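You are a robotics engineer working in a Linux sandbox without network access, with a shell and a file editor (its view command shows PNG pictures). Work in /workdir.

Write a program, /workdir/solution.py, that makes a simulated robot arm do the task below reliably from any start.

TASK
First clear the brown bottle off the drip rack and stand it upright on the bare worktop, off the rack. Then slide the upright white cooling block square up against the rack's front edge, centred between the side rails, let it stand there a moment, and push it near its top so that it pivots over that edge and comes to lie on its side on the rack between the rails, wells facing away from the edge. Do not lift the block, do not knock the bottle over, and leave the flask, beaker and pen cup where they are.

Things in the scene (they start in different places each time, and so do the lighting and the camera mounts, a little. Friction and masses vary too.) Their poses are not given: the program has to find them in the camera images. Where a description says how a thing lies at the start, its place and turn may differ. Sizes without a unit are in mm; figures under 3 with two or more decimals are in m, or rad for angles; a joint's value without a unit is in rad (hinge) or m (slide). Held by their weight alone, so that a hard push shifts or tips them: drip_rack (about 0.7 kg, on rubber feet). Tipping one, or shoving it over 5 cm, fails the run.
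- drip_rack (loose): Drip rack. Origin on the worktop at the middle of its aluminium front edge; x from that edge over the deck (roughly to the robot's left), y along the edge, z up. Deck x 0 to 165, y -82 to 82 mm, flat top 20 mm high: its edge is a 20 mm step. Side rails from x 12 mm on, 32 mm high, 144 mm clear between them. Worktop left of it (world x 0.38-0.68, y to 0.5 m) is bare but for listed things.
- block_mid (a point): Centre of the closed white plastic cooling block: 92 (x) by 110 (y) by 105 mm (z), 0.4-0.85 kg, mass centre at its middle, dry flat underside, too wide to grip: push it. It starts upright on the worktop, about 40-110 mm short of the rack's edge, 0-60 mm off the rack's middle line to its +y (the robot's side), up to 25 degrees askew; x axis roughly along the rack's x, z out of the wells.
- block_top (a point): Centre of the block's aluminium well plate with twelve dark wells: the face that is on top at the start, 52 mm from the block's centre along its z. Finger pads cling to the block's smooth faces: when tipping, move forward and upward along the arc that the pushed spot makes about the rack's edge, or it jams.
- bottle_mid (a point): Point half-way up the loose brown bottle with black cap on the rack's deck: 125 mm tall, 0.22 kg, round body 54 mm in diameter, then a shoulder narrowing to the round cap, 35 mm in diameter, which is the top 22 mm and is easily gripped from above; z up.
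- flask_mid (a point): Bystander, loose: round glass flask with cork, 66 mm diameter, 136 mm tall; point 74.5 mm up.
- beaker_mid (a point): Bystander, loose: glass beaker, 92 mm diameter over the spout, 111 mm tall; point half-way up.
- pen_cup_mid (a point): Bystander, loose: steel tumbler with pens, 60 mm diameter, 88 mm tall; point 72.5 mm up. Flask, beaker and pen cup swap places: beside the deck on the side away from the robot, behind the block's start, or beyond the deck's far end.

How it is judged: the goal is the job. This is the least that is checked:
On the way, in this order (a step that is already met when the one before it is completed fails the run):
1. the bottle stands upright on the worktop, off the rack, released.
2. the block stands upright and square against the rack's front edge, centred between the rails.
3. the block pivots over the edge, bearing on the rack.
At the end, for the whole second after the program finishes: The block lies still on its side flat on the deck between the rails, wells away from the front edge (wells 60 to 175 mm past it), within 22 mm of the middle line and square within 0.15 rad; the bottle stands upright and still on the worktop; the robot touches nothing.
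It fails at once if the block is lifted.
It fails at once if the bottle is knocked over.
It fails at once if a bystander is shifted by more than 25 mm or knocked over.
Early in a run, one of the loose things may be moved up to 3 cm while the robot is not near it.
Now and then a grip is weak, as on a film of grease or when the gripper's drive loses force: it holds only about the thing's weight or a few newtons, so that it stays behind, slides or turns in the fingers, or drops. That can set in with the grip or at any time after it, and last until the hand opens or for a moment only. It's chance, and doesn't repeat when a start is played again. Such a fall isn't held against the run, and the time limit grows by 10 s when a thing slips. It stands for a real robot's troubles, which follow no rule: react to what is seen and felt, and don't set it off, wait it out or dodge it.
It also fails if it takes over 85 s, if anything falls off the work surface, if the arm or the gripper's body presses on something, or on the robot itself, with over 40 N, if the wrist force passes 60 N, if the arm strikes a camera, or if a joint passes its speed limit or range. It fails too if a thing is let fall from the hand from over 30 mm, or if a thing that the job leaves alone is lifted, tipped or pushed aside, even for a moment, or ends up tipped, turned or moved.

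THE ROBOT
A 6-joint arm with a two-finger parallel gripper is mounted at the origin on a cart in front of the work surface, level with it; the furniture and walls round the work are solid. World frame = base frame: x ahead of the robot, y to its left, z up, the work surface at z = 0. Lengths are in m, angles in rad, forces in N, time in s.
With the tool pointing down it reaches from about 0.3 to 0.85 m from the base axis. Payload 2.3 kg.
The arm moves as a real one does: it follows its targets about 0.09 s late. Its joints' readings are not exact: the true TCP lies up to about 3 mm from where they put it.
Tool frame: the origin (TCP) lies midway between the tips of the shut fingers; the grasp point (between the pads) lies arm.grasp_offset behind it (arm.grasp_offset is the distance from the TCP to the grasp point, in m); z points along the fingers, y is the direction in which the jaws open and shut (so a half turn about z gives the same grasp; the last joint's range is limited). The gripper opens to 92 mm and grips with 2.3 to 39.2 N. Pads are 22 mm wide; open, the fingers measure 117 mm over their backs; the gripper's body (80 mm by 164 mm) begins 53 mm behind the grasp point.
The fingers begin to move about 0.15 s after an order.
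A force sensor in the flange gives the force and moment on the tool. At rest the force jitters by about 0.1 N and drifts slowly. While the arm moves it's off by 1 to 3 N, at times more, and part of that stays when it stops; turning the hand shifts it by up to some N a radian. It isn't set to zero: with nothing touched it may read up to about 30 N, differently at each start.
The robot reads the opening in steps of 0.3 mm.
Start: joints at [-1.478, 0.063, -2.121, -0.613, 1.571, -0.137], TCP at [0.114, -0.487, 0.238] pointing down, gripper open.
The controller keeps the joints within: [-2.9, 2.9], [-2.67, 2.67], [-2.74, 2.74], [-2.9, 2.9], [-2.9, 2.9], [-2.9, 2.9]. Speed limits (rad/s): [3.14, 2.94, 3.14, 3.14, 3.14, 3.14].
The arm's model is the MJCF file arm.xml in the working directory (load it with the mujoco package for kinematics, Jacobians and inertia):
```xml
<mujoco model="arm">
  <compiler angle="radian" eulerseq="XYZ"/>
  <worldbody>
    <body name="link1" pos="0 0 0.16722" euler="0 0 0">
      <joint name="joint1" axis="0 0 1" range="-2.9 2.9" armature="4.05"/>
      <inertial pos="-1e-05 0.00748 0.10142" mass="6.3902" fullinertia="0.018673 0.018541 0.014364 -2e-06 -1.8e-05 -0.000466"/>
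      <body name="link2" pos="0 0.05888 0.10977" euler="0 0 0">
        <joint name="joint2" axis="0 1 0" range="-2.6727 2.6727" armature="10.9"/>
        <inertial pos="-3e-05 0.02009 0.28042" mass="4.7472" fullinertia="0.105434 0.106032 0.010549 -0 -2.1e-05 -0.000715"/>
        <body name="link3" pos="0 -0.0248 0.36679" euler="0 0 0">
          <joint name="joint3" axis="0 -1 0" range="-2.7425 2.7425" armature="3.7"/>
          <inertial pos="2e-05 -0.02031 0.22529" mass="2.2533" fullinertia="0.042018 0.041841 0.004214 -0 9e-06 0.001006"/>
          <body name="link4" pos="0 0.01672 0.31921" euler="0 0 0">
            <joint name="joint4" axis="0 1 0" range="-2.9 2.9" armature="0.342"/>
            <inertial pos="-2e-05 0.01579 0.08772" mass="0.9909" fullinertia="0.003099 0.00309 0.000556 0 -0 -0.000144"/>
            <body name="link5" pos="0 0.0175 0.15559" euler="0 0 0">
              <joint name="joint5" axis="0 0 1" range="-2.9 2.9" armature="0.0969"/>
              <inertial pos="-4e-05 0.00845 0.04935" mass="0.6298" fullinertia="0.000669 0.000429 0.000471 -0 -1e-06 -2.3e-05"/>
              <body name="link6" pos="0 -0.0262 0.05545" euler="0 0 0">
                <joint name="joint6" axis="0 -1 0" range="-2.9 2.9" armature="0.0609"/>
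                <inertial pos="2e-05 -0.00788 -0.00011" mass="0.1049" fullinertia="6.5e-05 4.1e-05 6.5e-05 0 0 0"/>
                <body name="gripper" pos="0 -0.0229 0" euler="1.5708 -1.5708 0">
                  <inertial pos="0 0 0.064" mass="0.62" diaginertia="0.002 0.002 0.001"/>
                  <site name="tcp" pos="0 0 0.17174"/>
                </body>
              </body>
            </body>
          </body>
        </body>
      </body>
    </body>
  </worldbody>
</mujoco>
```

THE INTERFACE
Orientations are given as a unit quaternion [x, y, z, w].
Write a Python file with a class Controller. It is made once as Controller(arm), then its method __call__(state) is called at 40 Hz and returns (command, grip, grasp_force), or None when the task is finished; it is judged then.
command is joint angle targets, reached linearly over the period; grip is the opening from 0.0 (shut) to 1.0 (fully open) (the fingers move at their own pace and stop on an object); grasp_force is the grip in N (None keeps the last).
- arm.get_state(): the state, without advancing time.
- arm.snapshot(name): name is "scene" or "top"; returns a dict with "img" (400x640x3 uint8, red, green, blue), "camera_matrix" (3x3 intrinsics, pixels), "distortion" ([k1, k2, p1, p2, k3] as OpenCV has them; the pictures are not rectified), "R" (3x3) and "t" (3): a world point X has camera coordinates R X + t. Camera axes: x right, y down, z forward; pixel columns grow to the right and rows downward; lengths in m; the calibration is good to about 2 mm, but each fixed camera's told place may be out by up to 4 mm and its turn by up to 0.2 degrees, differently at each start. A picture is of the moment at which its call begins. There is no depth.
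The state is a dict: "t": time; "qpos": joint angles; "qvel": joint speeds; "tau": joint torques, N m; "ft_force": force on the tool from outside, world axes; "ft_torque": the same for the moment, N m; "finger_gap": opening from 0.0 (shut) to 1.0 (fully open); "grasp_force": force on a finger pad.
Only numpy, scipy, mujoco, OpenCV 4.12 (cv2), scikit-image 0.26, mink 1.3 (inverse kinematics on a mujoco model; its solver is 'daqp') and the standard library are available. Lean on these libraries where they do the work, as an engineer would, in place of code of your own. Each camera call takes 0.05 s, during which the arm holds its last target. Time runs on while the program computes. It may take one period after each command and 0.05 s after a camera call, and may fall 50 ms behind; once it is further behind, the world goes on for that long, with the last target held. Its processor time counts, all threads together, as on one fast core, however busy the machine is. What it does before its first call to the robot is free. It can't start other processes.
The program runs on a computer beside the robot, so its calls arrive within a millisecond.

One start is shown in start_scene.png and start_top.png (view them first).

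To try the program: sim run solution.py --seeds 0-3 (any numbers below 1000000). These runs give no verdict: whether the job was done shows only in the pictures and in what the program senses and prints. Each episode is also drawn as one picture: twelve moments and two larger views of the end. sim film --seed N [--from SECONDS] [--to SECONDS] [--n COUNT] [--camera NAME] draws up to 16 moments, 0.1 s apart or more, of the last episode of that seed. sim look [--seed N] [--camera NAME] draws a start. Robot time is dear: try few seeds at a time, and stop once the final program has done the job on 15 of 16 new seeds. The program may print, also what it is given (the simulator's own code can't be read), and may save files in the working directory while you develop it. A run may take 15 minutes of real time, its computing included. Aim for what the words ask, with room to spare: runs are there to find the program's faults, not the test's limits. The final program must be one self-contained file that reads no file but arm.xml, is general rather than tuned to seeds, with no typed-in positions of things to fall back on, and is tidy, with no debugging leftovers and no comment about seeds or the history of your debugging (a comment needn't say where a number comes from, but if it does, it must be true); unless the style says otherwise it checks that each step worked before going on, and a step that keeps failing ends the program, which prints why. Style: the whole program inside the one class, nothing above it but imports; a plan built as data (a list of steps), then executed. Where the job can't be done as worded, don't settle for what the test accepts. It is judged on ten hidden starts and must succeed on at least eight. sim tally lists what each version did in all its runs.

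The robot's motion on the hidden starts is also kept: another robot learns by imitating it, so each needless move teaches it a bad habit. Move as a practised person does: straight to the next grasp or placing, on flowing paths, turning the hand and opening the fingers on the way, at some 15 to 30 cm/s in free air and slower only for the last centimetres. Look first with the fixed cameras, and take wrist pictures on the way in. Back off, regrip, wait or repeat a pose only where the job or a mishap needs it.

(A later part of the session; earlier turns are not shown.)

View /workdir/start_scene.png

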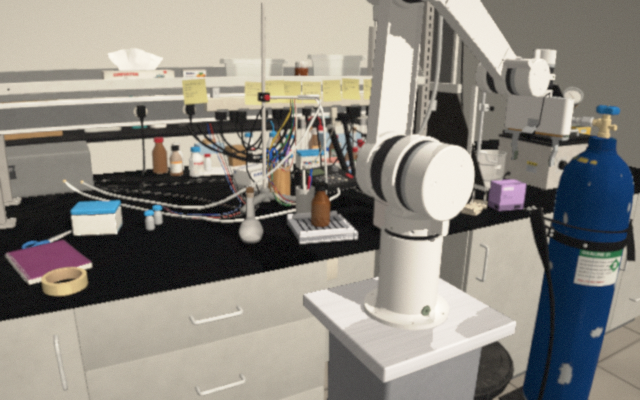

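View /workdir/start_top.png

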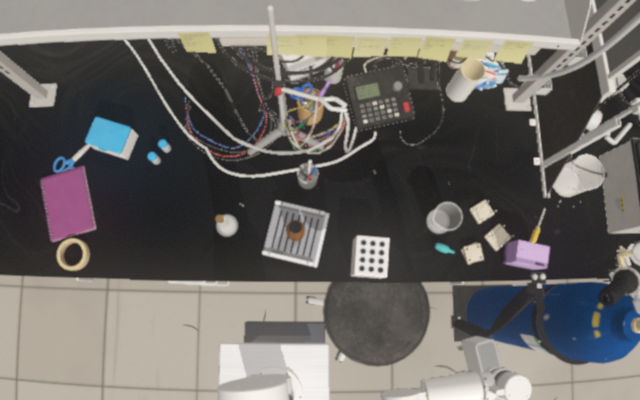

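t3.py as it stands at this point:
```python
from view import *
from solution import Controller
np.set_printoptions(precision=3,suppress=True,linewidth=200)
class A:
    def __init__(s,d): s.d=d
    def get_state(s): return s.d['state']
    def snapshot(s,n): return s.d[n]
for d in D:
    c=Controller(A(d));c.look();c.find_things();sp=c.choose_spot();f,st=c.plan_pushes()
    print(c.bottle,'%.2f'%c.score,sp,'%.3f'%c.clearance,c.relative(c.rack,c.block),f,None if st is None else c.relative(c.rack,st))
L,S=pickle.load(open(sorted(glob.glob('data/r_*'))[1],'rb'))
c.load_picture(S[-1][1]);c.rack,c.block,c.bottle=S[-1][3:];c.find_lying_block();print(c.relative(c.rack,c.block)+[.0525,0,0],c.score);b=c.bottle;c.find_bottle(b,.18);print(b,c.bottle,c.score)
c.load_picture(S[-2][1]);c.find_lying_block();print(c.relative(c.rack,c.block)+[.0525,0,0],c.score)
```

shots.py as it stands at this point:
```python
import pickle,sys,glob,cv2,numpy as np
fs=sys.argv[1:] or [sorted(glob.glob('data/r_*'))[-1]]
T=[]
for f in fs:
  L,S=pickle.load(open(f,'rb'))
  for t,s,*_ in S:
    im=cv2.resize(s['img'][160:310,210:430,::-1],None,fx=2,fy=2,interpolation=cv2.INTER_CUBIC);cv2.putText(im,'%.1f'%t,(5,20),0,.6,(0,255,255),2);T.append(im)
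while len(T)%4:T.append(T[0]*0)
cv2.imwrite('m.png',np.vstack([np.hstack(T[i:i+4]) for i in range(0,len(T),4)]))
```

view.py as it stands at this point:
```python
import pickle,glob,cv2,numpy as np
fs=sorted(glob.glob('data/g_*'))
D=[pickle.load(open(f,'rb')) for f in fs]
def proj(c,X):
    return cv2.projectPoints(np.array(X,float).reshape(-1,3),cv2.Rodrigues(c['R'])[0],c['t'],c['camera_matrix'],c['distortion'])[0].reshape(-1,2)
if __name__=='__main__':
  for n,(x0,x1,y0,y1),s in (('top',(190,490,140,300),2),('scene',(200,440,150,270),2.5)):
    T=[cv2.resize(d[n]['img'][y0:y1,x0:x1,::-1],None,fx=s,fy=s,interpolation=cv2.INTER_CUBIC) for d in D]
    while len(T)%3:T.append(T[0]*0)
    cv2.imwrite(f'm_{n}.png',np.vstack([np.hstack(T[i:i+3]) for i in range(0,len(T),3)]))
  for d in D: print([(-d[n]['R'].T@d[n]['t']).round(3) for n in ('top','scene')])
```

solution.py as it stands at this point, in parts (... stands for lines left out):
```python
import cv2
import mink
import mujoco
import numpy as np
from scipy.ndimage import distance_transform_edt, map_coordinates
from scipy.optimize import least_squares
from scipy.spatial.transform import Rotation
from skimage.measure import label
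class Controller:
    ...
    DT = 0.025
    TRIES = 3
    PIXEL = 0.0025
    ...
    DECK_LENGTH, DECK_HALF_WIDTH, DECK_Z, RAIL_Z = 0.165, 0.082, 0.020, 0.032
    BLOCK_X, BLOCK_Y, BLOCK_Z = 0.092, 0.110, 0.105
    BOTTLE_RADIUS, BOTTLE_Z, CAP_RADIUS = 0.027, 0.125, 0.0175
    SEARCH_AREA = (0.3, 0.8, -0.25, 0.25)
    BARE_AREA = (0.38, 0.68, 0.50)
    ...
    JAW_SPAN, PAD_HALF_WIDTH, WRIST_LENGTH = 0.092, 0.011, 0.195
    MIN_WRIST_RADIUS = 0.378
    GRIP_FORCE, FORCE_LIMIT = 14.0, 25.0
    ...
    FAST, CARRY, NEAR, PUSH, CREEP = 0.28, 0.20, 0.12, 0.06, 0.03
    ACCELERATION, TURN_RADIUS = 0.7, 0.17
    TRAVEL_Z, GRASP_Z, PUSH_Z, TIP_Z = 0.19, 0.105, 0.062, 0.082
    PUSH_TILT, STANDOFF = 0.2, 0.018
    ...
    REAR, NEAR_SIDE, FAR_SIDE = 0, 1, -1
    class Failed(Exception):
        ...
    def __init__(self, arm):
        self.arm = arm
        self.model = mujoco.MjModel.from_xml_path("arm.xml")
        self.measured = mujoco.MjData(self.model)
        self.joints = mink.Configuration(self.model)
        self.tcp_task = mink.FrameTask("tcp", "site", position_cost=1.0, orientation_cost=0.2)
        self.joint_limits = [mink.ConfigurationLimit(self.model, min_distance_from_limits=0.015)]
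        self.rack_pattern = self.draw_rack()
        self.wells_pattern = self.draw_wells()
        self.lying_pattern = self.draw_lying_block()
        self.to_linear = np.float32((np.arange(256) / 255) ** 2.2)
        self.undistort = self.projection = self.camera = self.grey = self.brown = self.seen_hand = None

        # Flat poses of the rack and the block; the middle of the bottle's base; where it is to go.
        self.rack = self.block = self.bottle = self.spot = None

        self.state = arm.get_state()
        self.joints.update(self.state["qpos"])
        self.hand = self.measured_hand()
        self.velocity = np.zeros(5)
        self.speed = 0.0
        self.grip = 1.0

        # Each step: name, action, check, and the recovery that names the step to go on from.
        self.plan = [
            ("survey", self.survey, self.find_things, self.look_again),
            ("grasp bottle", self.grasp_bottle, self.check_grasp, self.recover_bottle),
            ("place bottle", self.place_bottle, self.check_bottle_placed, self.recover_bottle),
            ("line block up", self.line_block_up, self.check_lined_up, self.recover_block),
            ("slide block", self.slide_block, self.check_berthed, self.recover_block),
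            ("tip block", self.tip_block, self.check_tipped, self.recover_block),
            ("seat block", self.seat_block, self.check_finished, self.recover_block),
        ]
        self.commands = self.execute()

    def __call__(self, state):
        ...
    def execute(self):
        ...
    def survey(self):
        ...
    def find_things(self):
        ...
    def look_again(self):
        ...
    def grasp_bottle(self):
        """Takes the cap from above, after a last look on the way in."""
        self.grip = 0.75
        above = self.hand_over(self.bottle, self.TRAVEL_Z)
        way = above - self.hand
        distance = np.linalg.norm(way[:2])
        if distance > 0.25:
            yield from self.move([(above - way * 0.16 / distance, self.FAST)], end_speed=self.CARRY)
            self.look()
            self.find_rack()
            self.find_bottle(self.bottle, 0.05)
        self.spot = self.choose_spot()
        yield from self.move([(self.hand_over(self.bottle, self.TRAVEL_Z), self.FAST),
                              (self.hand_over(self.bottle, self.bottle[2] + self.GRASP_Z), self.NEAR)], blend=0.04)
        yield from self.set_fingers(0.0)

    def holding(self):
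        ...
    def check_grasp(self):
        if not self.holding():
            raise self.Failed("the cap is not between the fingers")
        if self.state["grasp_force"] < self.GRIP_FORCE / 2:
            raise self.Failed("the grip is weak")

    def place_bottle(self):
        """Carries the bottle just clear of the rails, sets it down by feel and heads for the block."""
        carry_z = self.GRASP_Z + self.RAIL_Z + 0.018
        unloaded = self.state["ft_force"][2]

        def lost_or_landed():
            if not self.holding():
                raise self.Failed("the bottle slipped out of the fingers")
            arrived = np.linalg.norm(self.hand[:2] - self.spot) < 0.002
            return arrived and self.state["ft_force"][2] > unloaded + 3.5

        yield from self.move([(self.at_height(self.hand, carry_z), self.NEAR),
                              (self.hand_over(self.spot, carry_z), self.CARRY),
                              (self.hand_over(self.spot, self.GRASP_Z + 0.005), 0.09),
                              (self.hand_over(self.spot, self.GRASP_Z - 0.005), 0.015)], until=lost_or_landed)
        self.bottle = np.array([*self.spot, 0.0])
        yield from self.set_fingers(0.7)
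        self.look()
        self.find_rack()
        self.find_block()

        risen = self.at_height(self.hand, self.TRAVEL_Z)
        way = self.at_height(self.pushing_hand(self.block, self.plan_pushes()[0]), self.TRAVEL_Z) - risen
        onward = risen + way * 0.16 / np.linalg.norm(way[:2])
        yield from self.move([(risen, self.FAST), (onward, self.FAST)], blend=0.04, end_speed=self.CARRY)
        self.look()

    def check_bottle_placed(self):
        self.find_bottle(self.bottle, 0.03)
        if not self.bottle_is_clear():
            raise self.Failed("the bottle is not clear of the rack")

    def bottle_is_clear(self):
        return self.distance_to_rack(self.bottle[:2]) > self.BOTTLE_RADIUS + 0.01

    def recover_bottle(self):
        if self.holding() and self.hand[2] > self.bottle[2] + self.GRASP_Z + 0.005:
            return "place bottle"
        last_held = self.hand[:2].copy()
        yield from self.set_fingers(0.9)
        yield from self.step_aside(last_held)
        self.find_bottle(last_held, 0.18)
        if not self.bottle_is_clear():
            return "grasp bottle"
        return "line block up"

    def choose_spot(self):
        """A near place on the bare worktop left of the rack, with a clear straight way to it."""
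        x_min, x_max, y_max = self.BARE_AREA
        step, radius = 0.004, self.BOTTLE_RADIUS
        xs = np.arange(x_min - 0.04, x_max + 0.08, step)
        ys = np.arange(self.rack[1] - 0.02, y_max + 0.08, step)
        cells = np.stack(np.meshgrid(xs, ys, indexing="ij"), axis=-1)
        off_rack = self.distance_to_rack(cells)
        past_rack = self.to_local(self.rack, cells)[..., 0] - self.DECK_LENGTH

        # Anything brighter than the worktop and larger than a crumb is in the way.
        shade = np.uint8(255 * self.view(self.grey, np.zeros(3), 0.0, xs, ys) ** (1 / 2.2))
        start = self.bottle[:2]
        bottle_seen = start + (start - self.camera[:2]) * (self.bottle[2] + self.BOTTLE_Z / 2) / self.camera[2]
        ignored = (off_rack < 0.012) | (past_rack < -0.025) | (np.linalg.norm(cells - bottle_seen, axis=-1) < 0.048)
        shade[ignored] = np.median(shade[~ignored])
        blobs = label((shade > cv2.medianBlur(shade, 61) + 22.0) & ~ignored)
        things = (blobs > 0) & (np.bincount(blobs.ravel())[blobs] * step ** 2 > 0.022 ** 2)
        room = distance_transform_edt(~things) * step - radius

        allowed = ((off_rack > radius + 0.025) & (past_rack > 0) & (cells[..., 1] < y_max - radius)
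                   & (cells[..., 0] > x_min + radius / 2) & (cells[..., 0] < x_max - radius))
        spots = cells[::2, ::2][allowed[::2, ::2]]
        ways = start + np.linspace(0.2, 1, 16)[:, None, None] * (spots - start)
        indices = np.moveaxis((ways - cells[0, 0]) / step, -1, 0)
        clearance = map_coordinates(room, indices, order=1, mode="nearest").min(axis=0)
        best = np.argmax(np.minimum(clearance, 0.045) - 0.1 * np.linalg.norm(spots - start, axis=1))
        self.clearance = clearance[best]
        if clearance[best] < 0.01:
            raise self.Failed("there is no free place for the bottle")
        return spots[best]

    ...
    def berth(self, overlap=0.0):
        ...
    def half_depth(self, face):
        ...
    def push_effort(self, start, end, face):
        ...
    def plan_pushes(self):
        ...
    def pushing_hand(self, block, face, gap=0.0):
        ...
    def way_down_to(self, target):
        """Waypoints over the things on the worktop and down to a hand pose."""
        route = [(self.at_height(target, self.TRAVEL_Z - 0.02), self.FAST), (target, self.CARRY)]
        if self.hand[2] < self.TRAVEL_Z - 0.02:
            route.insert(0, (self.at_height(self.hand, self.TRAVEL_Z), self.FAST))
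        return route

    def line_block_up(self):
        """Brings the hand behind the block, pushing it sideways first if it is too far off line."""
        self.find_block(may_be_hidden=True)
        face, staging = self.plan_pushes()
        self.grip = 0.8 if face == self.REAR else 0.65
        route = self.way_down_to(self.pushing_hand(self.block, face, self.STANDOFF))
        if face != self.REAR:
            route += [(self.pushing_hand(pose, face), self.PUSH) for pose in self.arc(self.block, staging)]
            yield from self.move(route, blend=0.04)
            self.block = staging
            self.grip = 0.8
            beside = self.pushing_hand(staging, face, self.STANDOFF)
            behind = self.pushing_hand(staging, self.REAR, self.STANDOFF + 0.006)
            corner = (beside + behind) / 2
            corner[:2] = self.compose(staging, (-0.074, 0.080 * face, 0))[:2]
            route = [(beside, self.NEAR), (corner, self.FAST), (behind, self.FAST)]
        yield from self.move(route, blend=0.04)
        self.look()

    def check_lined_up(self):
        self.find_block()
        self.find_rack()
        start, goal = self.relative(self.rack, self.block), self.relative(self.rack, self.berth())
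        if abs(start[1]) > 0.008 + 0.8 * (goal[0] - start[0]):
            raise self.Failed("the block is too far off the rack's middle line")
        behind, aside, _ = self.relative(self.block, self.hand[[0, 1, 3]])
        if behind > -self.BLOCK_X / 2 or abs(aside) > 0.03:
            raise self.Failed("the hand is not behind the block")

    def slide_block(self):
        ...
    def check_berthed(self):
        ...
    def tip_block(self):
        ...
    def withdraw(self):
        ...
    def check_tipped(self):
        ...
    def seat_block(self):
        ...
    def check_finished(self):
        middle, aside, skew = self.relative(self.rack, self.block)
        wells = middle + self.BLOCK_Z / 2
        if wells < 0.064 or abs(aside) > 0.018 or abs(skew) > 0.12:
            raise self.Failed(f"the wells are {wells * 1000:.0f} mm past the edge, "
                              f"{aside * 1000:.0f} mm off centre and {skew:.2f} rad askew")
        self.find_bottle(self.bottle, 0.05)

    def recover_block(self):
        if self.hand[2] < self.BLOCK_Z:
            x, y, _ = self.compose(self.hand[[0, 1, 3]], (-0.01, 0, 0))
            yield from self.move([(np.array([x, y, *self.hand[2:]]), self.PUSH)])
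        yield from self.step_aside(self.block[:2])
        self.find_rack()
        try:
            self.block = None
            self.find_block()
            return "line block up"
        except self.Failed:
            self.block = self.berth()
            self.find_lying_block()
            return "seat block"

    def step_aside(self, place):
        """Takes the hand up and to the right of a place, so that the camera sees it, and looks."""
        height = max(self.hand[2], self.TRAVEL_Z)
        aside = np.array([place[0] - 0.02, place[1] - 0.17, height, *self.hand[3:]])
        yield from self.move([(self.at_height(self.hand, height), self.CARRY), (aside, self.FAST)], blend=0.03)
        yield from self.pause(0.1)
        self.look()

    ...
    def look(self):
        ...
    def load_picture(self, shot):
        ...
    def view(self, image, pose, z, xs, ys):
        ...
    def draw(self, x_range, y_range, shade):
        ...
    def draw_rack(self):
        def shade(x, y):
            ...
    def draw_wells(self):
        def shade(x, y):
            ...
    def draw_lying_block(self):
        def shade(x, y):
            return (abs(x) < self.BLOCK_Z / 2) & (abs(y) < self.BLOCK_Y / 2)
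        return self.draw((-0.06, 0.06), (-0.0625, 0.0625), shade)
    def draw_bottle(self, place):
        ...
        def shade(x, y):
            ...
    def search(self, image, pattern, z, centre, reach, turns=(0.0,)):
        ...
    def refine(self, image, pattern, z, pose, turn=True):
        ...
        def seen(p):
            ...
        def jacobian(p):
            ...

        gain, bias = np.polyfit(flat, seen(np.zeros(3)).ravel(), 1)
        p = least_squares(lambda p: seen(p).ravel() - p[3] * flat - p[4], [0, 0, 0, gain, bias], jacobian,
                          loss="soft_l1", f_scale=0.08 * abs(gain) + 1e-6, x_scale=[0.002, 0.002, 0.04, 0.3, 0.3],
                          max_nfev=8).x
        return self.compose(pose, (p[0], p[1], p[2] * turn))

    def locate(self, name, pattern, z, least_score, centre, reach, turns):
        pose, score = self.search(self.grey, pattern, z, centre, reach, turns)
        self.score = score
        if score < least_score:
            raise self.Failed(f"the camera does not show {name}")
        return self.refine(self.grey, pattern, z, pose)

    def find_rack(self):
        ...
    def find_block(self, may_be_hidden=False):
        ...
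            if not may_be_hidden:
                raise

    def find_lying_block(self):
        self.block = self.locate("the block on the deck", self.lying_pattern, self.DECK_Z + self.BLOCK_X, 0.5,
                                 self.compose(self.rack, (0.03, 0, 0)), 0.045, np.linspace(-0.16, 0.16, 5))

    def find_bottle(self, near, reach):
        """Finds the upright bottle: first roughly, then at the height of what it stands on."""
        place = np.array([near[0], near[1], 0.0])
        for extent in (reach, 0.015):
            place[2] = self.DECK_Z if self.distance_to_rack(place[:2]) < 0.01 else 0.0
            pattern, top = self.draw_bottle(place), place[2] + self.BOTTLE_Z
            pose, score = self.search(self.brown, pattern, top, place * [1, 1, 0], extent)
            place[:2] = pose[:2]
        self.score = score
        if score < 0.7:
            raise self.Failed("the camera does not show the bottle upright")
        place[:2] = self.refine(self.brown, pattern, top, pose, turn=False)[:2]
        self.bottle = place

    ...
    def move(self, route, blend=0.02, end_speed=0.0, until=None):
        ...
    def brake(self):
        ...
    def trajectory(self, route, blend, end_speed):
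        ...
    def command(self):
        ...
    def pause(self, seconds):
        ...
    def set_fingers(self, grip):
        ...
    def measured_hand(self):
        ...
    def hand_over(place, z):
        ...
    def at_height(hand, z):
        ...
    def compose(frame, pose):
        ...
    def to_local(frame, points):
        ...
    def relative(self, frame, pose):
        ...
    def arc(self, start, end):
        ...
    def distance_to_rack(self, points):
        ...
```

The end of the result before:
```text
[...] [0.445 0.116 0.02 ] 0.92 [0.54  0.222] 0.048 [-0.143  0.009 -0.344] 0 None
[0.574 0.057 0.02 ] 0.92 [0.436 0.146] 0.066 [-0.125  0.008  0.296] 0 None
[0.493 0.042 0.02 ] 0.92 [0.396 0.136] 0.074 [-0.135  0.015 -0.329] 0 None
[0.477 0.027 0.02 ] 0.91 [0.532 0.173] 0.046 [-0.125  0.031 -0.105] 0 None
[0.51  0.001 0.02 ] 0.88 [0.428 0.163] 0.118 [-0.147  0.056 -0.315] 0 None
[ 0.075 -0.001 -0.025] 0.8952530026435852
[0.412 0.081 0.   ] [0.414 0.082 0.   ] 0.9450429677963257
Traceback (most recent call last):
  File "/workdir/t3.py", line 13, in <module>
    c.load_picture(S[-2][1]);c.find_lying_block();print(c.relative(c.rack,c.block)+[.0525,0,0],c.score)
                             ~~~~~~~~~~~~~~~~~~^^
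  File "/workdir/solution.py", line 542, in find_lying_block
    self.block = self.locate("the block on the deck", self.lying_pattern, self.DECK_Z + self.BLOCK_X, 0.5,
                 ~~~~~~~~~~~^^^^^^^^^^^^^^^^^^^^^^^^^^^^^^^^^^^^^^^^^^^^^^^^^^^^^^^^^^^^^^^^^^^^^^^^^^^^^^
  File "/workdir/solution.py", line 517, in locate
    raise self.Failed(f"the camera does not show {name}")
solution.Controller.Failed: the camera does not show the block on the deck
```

```bash
cd /workdir; python - <<'E'
s=open('solution.py').read()
s=s.replace('''        unloaded = self.state["ft_force"][2]
''','''        aloft = [self.state["ft_force"][2]]
''')
s=s.replace('''            arrived = np.linalg.norm(self.hand[:2] - self.spot) < 0.002
            return arrived and self.state["ft_force"][2] > unloaded + 3.5
''','''            if self.hand[2] > self.GRASP_Z + 0.014 or np.linalg.norm(self.hand[:2] - self.spot) > 0.002:
                aloft.append(self.state["ft_force"][2])
            return self.state["ft_force"][2] > np.median(aloft[-12:]) + 4.5 and self.hand[2] < self.GRASP_Z + 0.014
''')
s=s.replace('''            return (abs(x) < self.BLOCK_Z / 2) & (abs(y) < self.BLOCK_Y / 2)
''','''            block = (abs(x) < self.BLOCK_Z / 2) & (abs(y) < self.BLOCK_Y / 2)
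            return np.where(block, 1.0, 0.6 * (x > -0.02))
''')
open('solution.py','w').write(s)
E
python t3.py 2>&1 | tail -n +15 | head -3;cat solution.py dbg_tail.py > dbg.py; sim run dbg.py --seeds 6-9
```

```text
[ 0.073 -0.001 -0.021] 0.8720796704292297
[0.412 0.081 0.   ] [0.414 0.082 0.   ] 0.9450429677963257
Traceback (most recent call last):
seed 6: ran (25.25 s)
  peaks (forces smoothed over 0.04 s; joint_speed as a share of its limit): {'wrist_N': 9.14, 'joint_speed': 0.56}
  printed:
      t=0.07 rack [ 0.496  -0.1017  1.4566] 0.85
      t=0.07 block [-0.0974  0.0392 -0.1446] hand [-0.3676  0.2461 -2.653 ] 0.99
      t=0.07 bottle [0.5126 0.0048 0.02  ] 0.92
      t=2.10 rack [ 0.4957 -0.1018  1.4552] 0.65
      t=2.10 bottle [0.5124 0.0048 0.02  ] 0.93
      spot [0.452  0.1342] 0.032
      t=6.38 rack [ 0.4959 -0.1019  1.457 ] 0.96
      t=6.38 block [-0.0972  0.0392 -0.145 ] hand [ 0.3193  0.0784 -1.0235] 0.99
    7.7 s, place bottle: the camera does not show the bottle upright
      t=9.40 bottle [0.4518 0.137  0.    ] 0.96
      t=9.40 block [-0.0972  0.0392 -0.145 ] hand [-0.0174  0.0485 -1.3115] 0.38
      t=13.10 block [-0.1029  0.0035 -0.0785] hand [-0.0822  0.0031 -0.0202] 0.97
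      t=13.10 rack [ 0.4958 -0.1019  1.4565] 0.96
      t=14.38 block [-0.0645  0.0008 -0.0224] hand [-0.0569 -0.     -0.0028] 0.98
      t=15.22 block [-0.0457  0.0001  0.0034] hand [-0.0569 -0.     -0.0037] 0.95
      t=15.22 rack [ 0.4957 -0.1019  1.4557] 0.80
      t=20.35 LYING [0.0668 0.0001 0.0017] 0.95
      t=23.90 LYING [ 0.0915 -0.0015 -0.006 ] 0.92
      t=23.90 bottle [0.4521 0.1375 0.    ] 0.97
    Done: the bottle stands on the worktop and the block lies on the rack.
    data/r_1799223616172759632.pkl
seed 7: ran (23.22 s)
  peaks (forces smoothed over 0.04 s; joint_speed as a share of its limit): {'wrist_N': 13.19, 'joint_speed': 0.56}
  printed:
      t=0.07 rack [0.5331 0.0006 1.3788] 0.84
      t=0.07 block [-0.1384  0.0545  0.2738] hand [-0.3326  0.3677 -2.9935] 0.94
      t=0.07 bottle [0.5541 0.1051 0.02  ] 0.92
      t=2.50 rack [0.5337 0.0008 1.3788] 0.50
      t=2.50 bottle [0.5542 0.1051 0.02  ] 0.92
      spot [0.484  0.2368] 0.049
      t=7.00 rack [0.533  0.0002 1.3776] 0.95
      t=7.00 block [-0.138   0.0543  0.2748] hand [ 0.3583 -0.0609 -1.1977] 0.98
    8.2 s, place bottle: the camera does not show the bottle upright
      t=10.00 bottle [0.4834 0.2372 0.    ] 0.97
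      t=10.00 block [-0.138   0.0543  0.2748] hand [ 0.0326  0.0293 -1.3635] 0.13
      t=14.38 block [-0.1158 -0.0137  0.1619] hand [-0.0829  0.0028 -0.0209] 0.95
      t=14.38 rack [0.5327 0.0003 1.3761] 0.96
      t=15.97 block [-0.0622 -0.0018  0.0424] hand [-0.0588 -0.0005 -0.0007] 0.98
      t=16.77 block [-0.0457  0.0003  0.0004] hand [-0.0587 -0.0007 -0.0009] 0.94
      t=16.77 rack [0.5327 0.0003 1.3759] 0.84
      t=21.88 LYING [ 0.073  -0.0003 -0.0005] 0.94
      t=21.88 bottle [0.4835 0.2376 0.    ] 0.98
    Done: the bottle stands on the worktop and the block lies on the rack.
    data/r_1799223616366242840.pkl
seed 8: ran (19.25 s)
  peaks (forces smoothed over 0.04 s; joint_speed as a share of its limit): {'wrist_N': 8.67, 'joint_speed': 0.36}
  printed:
      t=0.07 rack [0.4591 0.0022 1.5806] 0.87
      t=0.07 block [-0.1428  0.0086 -0.3439] hand [-0.4375  0.2061 -2.5778] 0.95
      t=0.07 bottle [0.4451 0.1163 0.02  ] 0.92
      t=2.33 rack [0.4598 0.0027 1.5799] 0.56
      t=2.33 bottle [0.4453 0.1163 0.02  ] 0.92
      spot [0.54   0.2227] 0.048
      t=6.65 rack [0.4606 0.0018 1.5839] 0.60
      t=6.65 block [-0.1423  0.0105 -0.3469] hand [ 0.3721  0.0357 -0.846 ] 0.99
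      t=7.92 bottle [0.5491 0.2335 0.    ] 0.72
      t=7.92 block [-0.1423  0.0105 -0.3469] hand [ 0.2327  0.0248 -0.5669] 0.99
      t=9.80 block [-0.1423  0.0105 -0.3469] hand [-0.0741  0.0012 -0.0005] 0.99
      t=9.80 rack [0.459  0.0023 1.5805] 0.96
      t=11.85 block [-0.0663 -0.0015 -0.0686] hand [-0.0565 -0.0004  0.0025] 0.96
      t=12.78 block [-0.0461 -0.0016 -0.0023] hand [-0.0569 -0.0002  0.0017] 0.97
      t=12.78 rack [0.4591 0.0024 1.5801] 0.76
      t=17.90 LYING [ 0.0734 -0.0024 -0.013 ] 0.95
      t=17.90 bottle [0.5406 0.2245 0.    ] 0.92
    Done: the bottle stands on the worktop and the block lies on the rack.
    data/r_1799223616288137684.pkl
seed 9: ran (22.77 s)
  peaks (forces smoothed over 0.04 s; joint_speed as a share of its limit): {'wrist_N': 8.54, 'joint_speed': 0.54}
  printed:
      t=0.07 rack [ 0.5156 -0.034   1.6723] 0.84
      t=0.07 block [-0.1136  0.056   0.3627] hand [-0.1382  0.4691 -3.376 ] 0.95
      t=0.07 bottle [0.5134 0.0281 0.02  ] 0.90
      t=2.17 rack [ 0.5155 -0.0338  1.6698] 0.68
      t=2.17 bottle [0.5134 0.028  0.02  ] 0.91
      spot [0.556  0.1942] 0.052
      t=6.75 rack [ 0.5157 -0.0344  1.6645] 0.74
      t=6.75 block [-0.1136  0.0551  0.3705] hand [ 0.2722 -0.2316 -1.6989] 1.00
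    8.0 s, place bottle: the camera does not show the bottle upright
      t=9.75 bottle [0.5566 0.1931 0.    ] 0.96
      t=9.75 block [-0.1136  0.0551  0.3705] hand [ 0.0159 -0.0137 -1.6469] 0.32
      t=14.40 block [-0.0847 -0.0126  0.1204] hand [-0.0831  0.0065 -0.0193] 0.96
      t=14.40 rack [ 0.5155 -0.0343  1.6719] 0.96
      t=15.50 block [-0.0616 -0.0044  0.0454] hand [-0.0584 -0.0002  0.0023] 0.93
      t=16.32 block [-0.0451 -0.0005  0.0031] hand [-0.0591 -0.0002 -0.0027] 0.92
      t=16.32 rack [ 0.5155 -0.0339  1.6714] 0.74
      t=21.43 LYING [ 0.0739 -0.0007  0.    ] 0.94
      t=21.43 bottle [0.5569 0.1936 0.    ] 0.96
    Done: the bottle stands on the worktop and the block lies on the rack.
    data/r_1799223616316998627.pkl
seed 6 drawn, picture: /workdir/pics/film_20_6.png
seed 7 drawn, picture: /workdir/pics/film_20_7.png
seed 8 drawn, picture: /workdir/pics/film_20_8.png
seed 9 drawn, picture: /workdir/pics/film_20_9.png
4 run
```

```bash
cd /workdir; python shots.py data/r_1799223616172759632.pkl data/r_1799223616288137684.pkl
```

View /workdir/m.png

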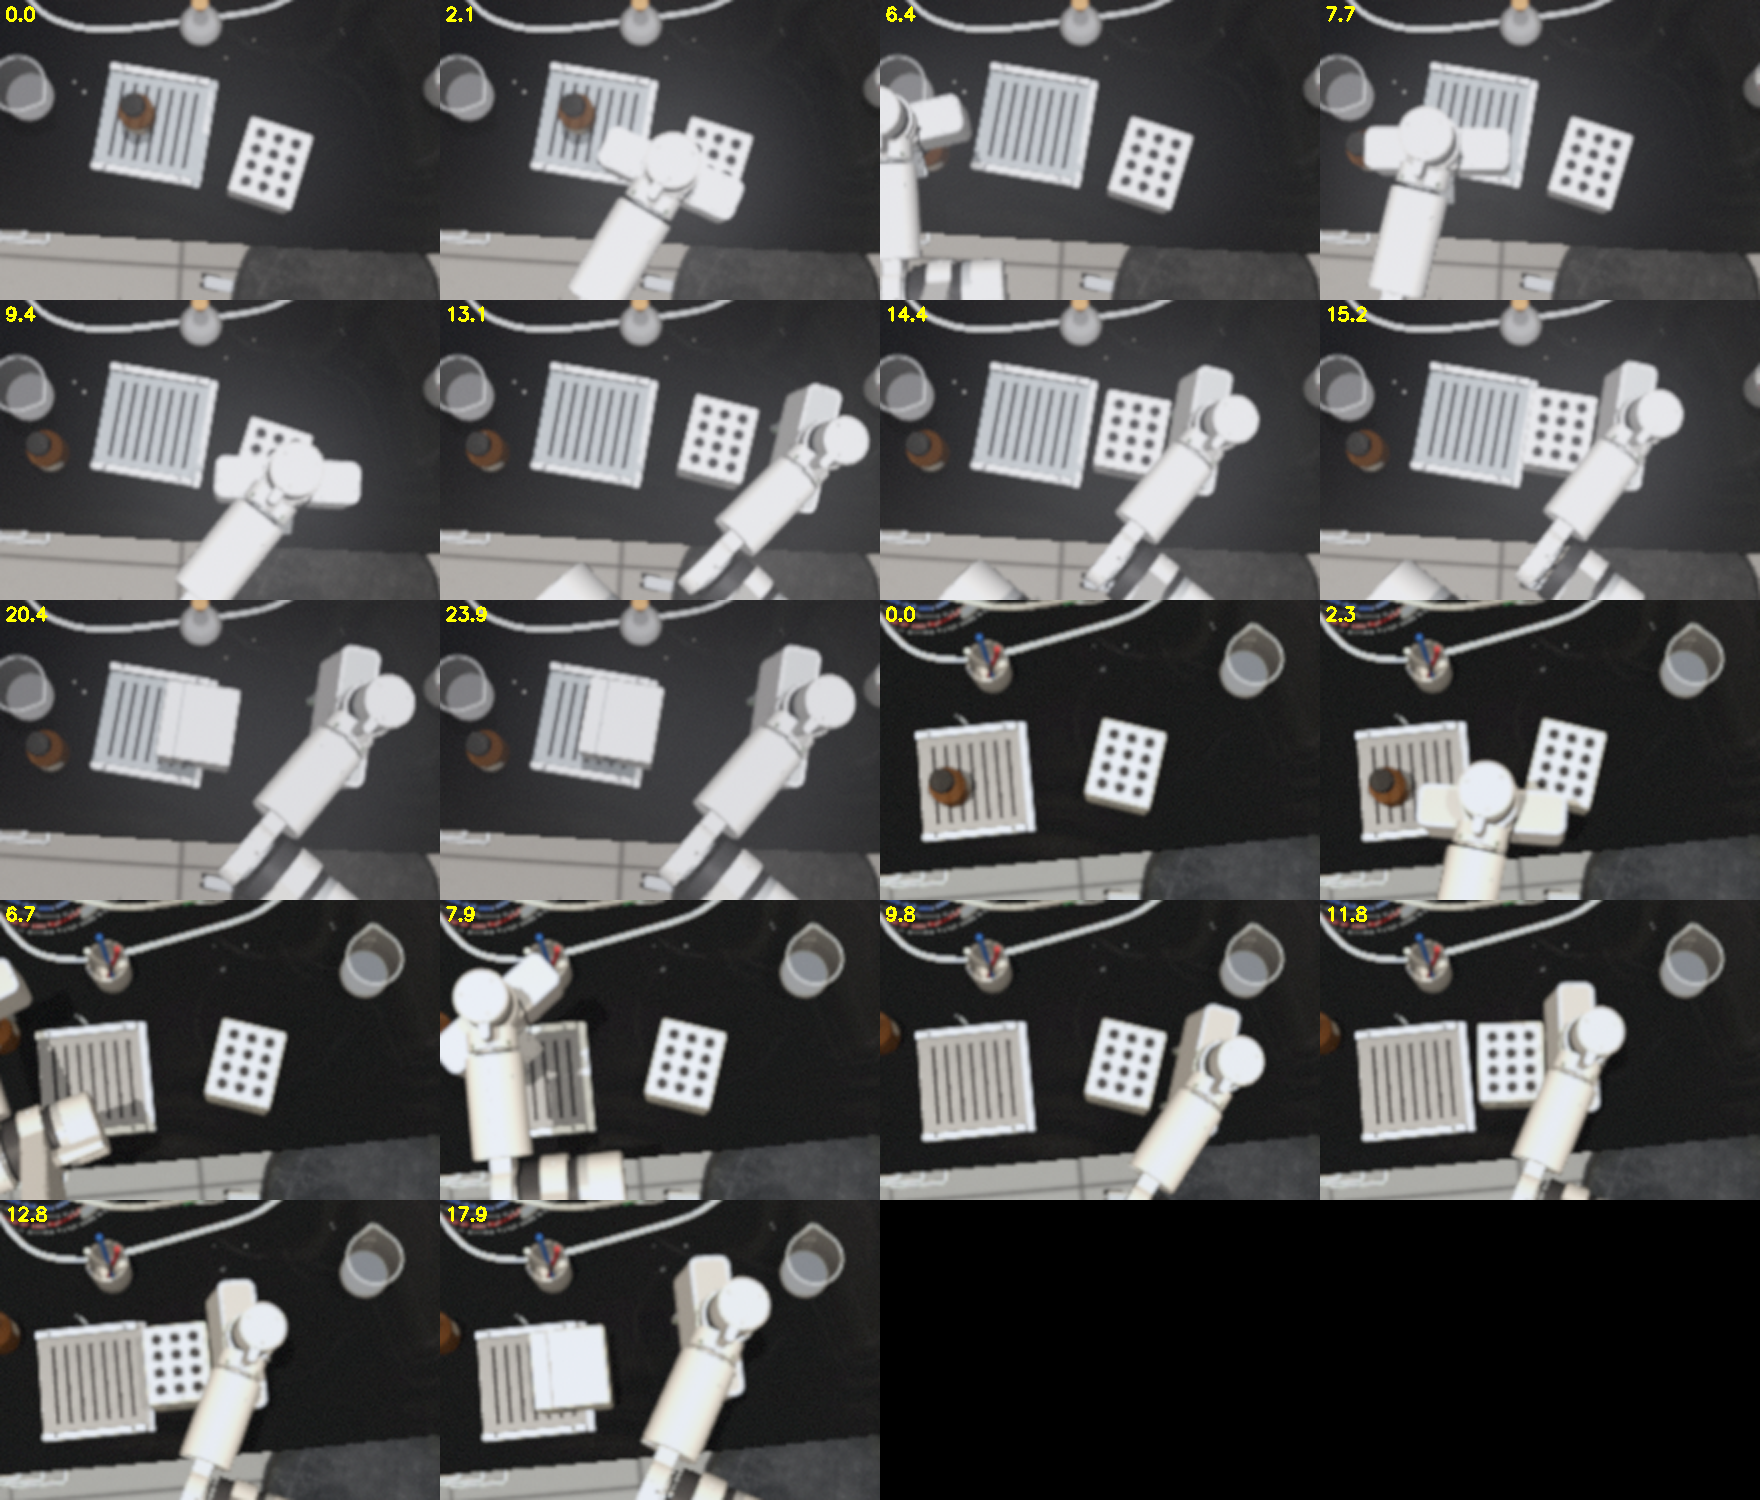

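```bash
cd /workdir; python - <<'E'
s=open('solution.py').read()
def rep(a,b):
    global s
    assert s.count(a)==1,a
    s=s.replace(a,b)
def between(a,b,new):
    global s
    i=s.index(a);j=s.index(b,i);s=s[:i]+new+s[j:]
rep('''self.check_bottle_placed, self.recover_bottle),
            ("line block up", self.line_block_up,''','''self.check_released, self.recover_bottle),
            ("go to block", self.go_to_block, self.check_bottle_stands, self.recover_bottle),
            ("line block up", self.line_block_up,''')
rep('''self.spot = None
''','''self.spot = None
        # The face of the block to push first and, if it is a side, the pose to push it to.
        self.face = self.staging = None
''')
rep('''way * 0.16 / distance, self.FAST)], end_speed=self.CARRY)
            self.look()
            self.find_rack()
''','''way * 0.18 / distance, self.FAST)], end_speed=self.FAST)
            self.look()
            self.find_rack(may_be_hidden=True)
''')
rep("sets it down by feel and heads for the block.","sets it down by feel and lets go.")
rep('''            if not self.holding():
                raise self.Failed("the bottle slipped out of the fingers")
''','''            self.bottle[:2] = self.hand[:2]
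            if not self.holding():
                raise self.Failed("the bottle slipped out of the fingers")
''')
between("        self.bottle = np.array([*self.spot, 0.0])","    def bottle_is_clear",'''        self.bottle[2] = 0.0
        yield from self.set_fingers(0.7)

    def check_released(self):
        if self.state["finger_gap"] < 0.6:
            raise self.Failed("the fingers did not open")

    def check_bottle_stands(self):
        self.find_bottle(self.bottle, 0.05)
        if not self.bottle_is_clear():
            raise self.Failed("the bottle is not clear of the rack")

''')
between("        last_held = self","    def choose_spot",'''        yield from self.set_fingers(0.8)
        yield from self.step_aside(self.bottle)
        self.find_bottle(self.bottle, 0.18)
        return "go to block" if self.bottle_is_clear() else "grasp bottle"

''')
between("    def line_block_up","    def check_lined_up",'''    def go_to_block(self):
        """Brings the fingers down by the face to be pushed first, with a look on the way."""
        self.look()
        self.find_rack(may_be_hidden=True)
        self.find_block(may_be_hidden=True)
        self.face, self.staging = self.plan_pushes()
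        risen = self.at_height(self.hand, self.TRAVEL_Z)
        way = self.at_height(self.pushing_hand(self.block, self.face), self.TRAVEL_Z) - risen
        distance = np.linalg.norm(way[:2])
        if distance > 0.25:
            yield from self.move([(risen, self.FAST), (risen + way * 0.1 / distance, self.FAST)],
                                 blend=0.04, end_speed=self.FAST)
            self.look()
            self.find_block(may_be_hidden=True)
            self.face, self.staging = self.plan_pushes()
        self.grip = 0.8 if self.face == self.REAR else 0.65
        yield from self.move(self.way_down_to(self.pushing_hand(self.block, self.face, self.STANDOFF)), blend=0.04)
        self.look()

    def line_block_up(self):
        """If the block is too far off line, pushes it sideways and goes round the corner behind it."""
        if self.face == self.REAR:
            return
        poses = self.arc(self.block, self.staging)
        yield from self.move([(self.pushing_hand(pose, self.face), self.PUSH) for pose in poses])
        self.block = self.staging
        self.grip = 0.8
        beside = self.pushing_hand(self.block, self.face, self.STANDOFF)
        behind = self.pushing_hand(self.block, self.REAR, self.STANDOFF + 0.006)
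        corner = (beside + behind) / 2
        corner[:2] = self.compose(self.block, (-0.074, 0.080 * self.face, 0))[:2]
        yield from self.move([(beside, self.NEAR), (corner, self.CARRY), (behind, self.CARRY)], blend=0.04)
        self.look()

''')
rep('''            return "line block up"''','''            return "go to block"''')
rep("place[1] - 0.17","place[1] - 0.23")
rep('''        self.find_bottle(self.bottle, 0.05)

    def recover_block''','''        self.check_bottle_stands()

    def recover_block''')
between("    def locate","    def find_bottle",'''    def locate(self, name, pattern, z, least_score, centre, reach, turns, may_be_hidden=False):
        """A thing's pose; one that the arm may be hiding is taken to be where it was last seen."""
        pose, score = self.search(self.grey, pattern, z, centre, reach, turns)
        self.score = score
        if score >= least_score:
            return self.refine(self.grey, pattern, z, pose)
        if may_be_hidden:
            return centre
        raise self.Failed(f"the camera does not show {name}")

    def find_rack(self, may_be_hidden=False):
        if self.rack is None:
            x_min, x_max, y_min, y_max = self.SEARCH_AREA
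            centre = np.array([(x_min + x_max) / 2, (y_min + y_max) / 2, np.pi / 2])
            area = centre, (x_max - x_min) / 2, np.linspace(-0.48, 0.48, 17)
        else:
            area = self.rack, 0.04, np.linspace(-0.12, 0.12, 5)
        self.rack = self.locate("the rack", self.rack_pattern, self.DECK_Z, 0.5, *area, may_be_hidden)

    def find_block(self, may_be_hidden=False):
        if self.block is None:
            area = self.berth(overlap=-0.075), 0.12, np.linspace(-0.64, 0.64, 17)
        else:
            area = self.block, 0.04, np.linspace(-0.32, 0.32, 9)
        self.block = self.locate("the block upright", self.wells_pattern, self.BLOCK_Z,
                                 0.8 if may_be_hidden else 0.6, *area, may_be_hidden)

    def find_lying_block(self):
        self.block = self.locate("the block on the deck", self.lying_pattern, self.DECK_Z + self.BLOCK_X, 0.6,
                                 self.compose(self.rack, (0.03, 0, 0)), 0.045, np.linspace(-0.16, 0.16, 5))

''')
open('solution.py','w').write(s)
E
cat > kin.py <<'E'
from view import *
from solution import Controller
import time
np.set_printoptions(precision=3,suppress=True,linewidth=200)
class A:
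    def get_state(s): return D[0]['state']
class K(Controller):
    def look(s): pass
    def find_block(s,**k): pass
    def find_rack(s,**k): pass
rng=np.random.default_rng(0);res=[]
for i in range(150):
    c=K(A());c.rack=np.array([rng.uniform(.45,.54),rng.uniform(-.14,.02),np.pi/2+rng.uniform(-.32,.25)])
    rel=np.array([-rng.uniform(.086,.156),rng.uniform(0,.06),rng.uniform(-.43,.43)])
    c.block=c.compose(c.rack,rel)
    if c.block[0]<.395: continue
    b0=c.block.copy()
    c.hand=c.hand_over(c.compose(c.rack,(.22,rng.choice([-.07,.07]),0)),.105)
    for _ in range(20): c.command()
    Q=[];E=[]
    def run(g):
        for q,_,_ in g:
            Q.append(q);c.state=dict(c.state,qpos=q);E.append(np.linalg.norm(c.measured_hand()[:3]-c.hand[:3]))
    t=time.time();run(c.go_to_block());run(c.line_block_up())
    eff=c.push_effort(c.block,c.berth(),0)
    run(c.move([(c.pushing_hand(p,0),.06) for p in c.arc(c.block,c.berth())]));run(c.tip_block())
    Q=np.array(Q);v=np.abs(np.diff(Q,axis=0)).max(0)/.025
    res.append([*b0,*rel,c.face,eff,0 if c.staging is None else c.push_effort(b0,c.staging,c.face),v.max(),v.argmax(),Q[:,2].min(),np.abs(Q[:,3]).max(),np.abs(Q[:,5]).max(),max(E)*1e3,(time.time()-t)/len(Q)*1e3])
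R=np.array(res);print(len(R),(R[:,6]!=0).mean());print(R.max(0));print(R.min(0));print(R[np.argsort(-R[:,9])[:6]]);print(R[np.argsort(-R[:,7])[:5]]);print(R[np.argsort(-R[:,8])[:5]])
E
OMP_NUM_THREADS=1 python kin.py
```

```text
143 0.4195804195804196
[ 0.546 -0.076  2.145 -0.086  0.059  0.43   1.     0.83   0.358  1.544  5.    -2.11   1.681  2.656  0.     0.241]
[ 0.401 -0.3    1.008 -0.156  0.    -0.424  0.     0.     0.     1.11   3.    -2.692  0.984  1.825  0.     0.206]
[[ 0.466 -0.155  1.674 -0.087  0.022 -0.142  0.     0.647  0.     1.544  5.    -2.653  1.207  2.392  0.     0.208]
 [ 0.546 -0.193  2.091 -0.143  0.     0.307  0.     0.593  0.     1.469  5.    -2.515  1.238  2.656  0.     0.214]
 [ 0.422 -0.291  1.719 -0.155  0.016  0.284  0.     0.711  0.     1.457  5.    -2.511  1.236  2.591  0.     0.219]
 [ 0.45  -0.182  1.66  -0.111  0.027  0.085  0.     0.785  0.     1.448  5.    -2.499  1.23   2.373  0.     0.218]
 [ 0.456 -0.231  1.55  -0.1    0.005  0.069  0.     0.334  0.     1.447  5.    -2.503  1.232  2.336  0.     0.217]
 [ 0.528 -0.212  1.683 -0.09   0.023 -0.06   0.     0.685  0.     1.447  5.    -2.486  1.223  2.35   0.     0.213]]
[[ 0.408 -0.165  1.56  -0.129  0.042  0.074  0.     0.83   0.     1.368  5.    -2.516  1.204  2.318  0.     0.22 ]
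 [ 0.418 -0.255  1.421 -0.133  0.039  0.099  0.     0.808  0.     1.326  5.    -2.39   1.147  2.306  0.     0.216]
 [ 0.45  -0.182  1.66  -0.111  0.027  0.085  0.     0.785  0.     1.448  5.    -2.499  1.23   2.373  0.     0.218]
 [ 0.423 -0.194  1.4   -0.148  0.053  0.043  0.     0.78   0.     1.228  5.    -2.286  1.147  2.202  0.     0.209]
 [ 0.472 -0.18   1.628 -0.151  0.026  0.235  0.     0.779  0.     1.276  5.    -2.294  1.128  2.317  0.     0.212]]
[[ 0.411 -0.225  1.145 -0.098  0.048 -0.411  1.     0.144  0.358  1.272  3.    -2.667  1.578  2.286  0.     0.225]
 [ 0.435 -0.166  1.629 -0.087  0.049  0.355  1.     0.179  0.35   1.296  5.    -2.648  1.559  1.994  0.     0.215]
 [ 0.447 -0.204  1.785 -0.086  0.045  0.303  1.     0.133  0.332  1.246  5.    -2.534  1.457  2.222  0.     0.216]
 [ 0.474 -0.222  1.661 -0.106  0.024  0.405  1.     0.32   0.318  1.241  5.    -2.45   1.391  2.171  0.     0.217]
 [ 0.401 -0.104  1.69  -0.11   0.026  0.401  1.     0.305  0.291  1.341  5.    -2.692  1.681  2.107  0.     0.225]]
```

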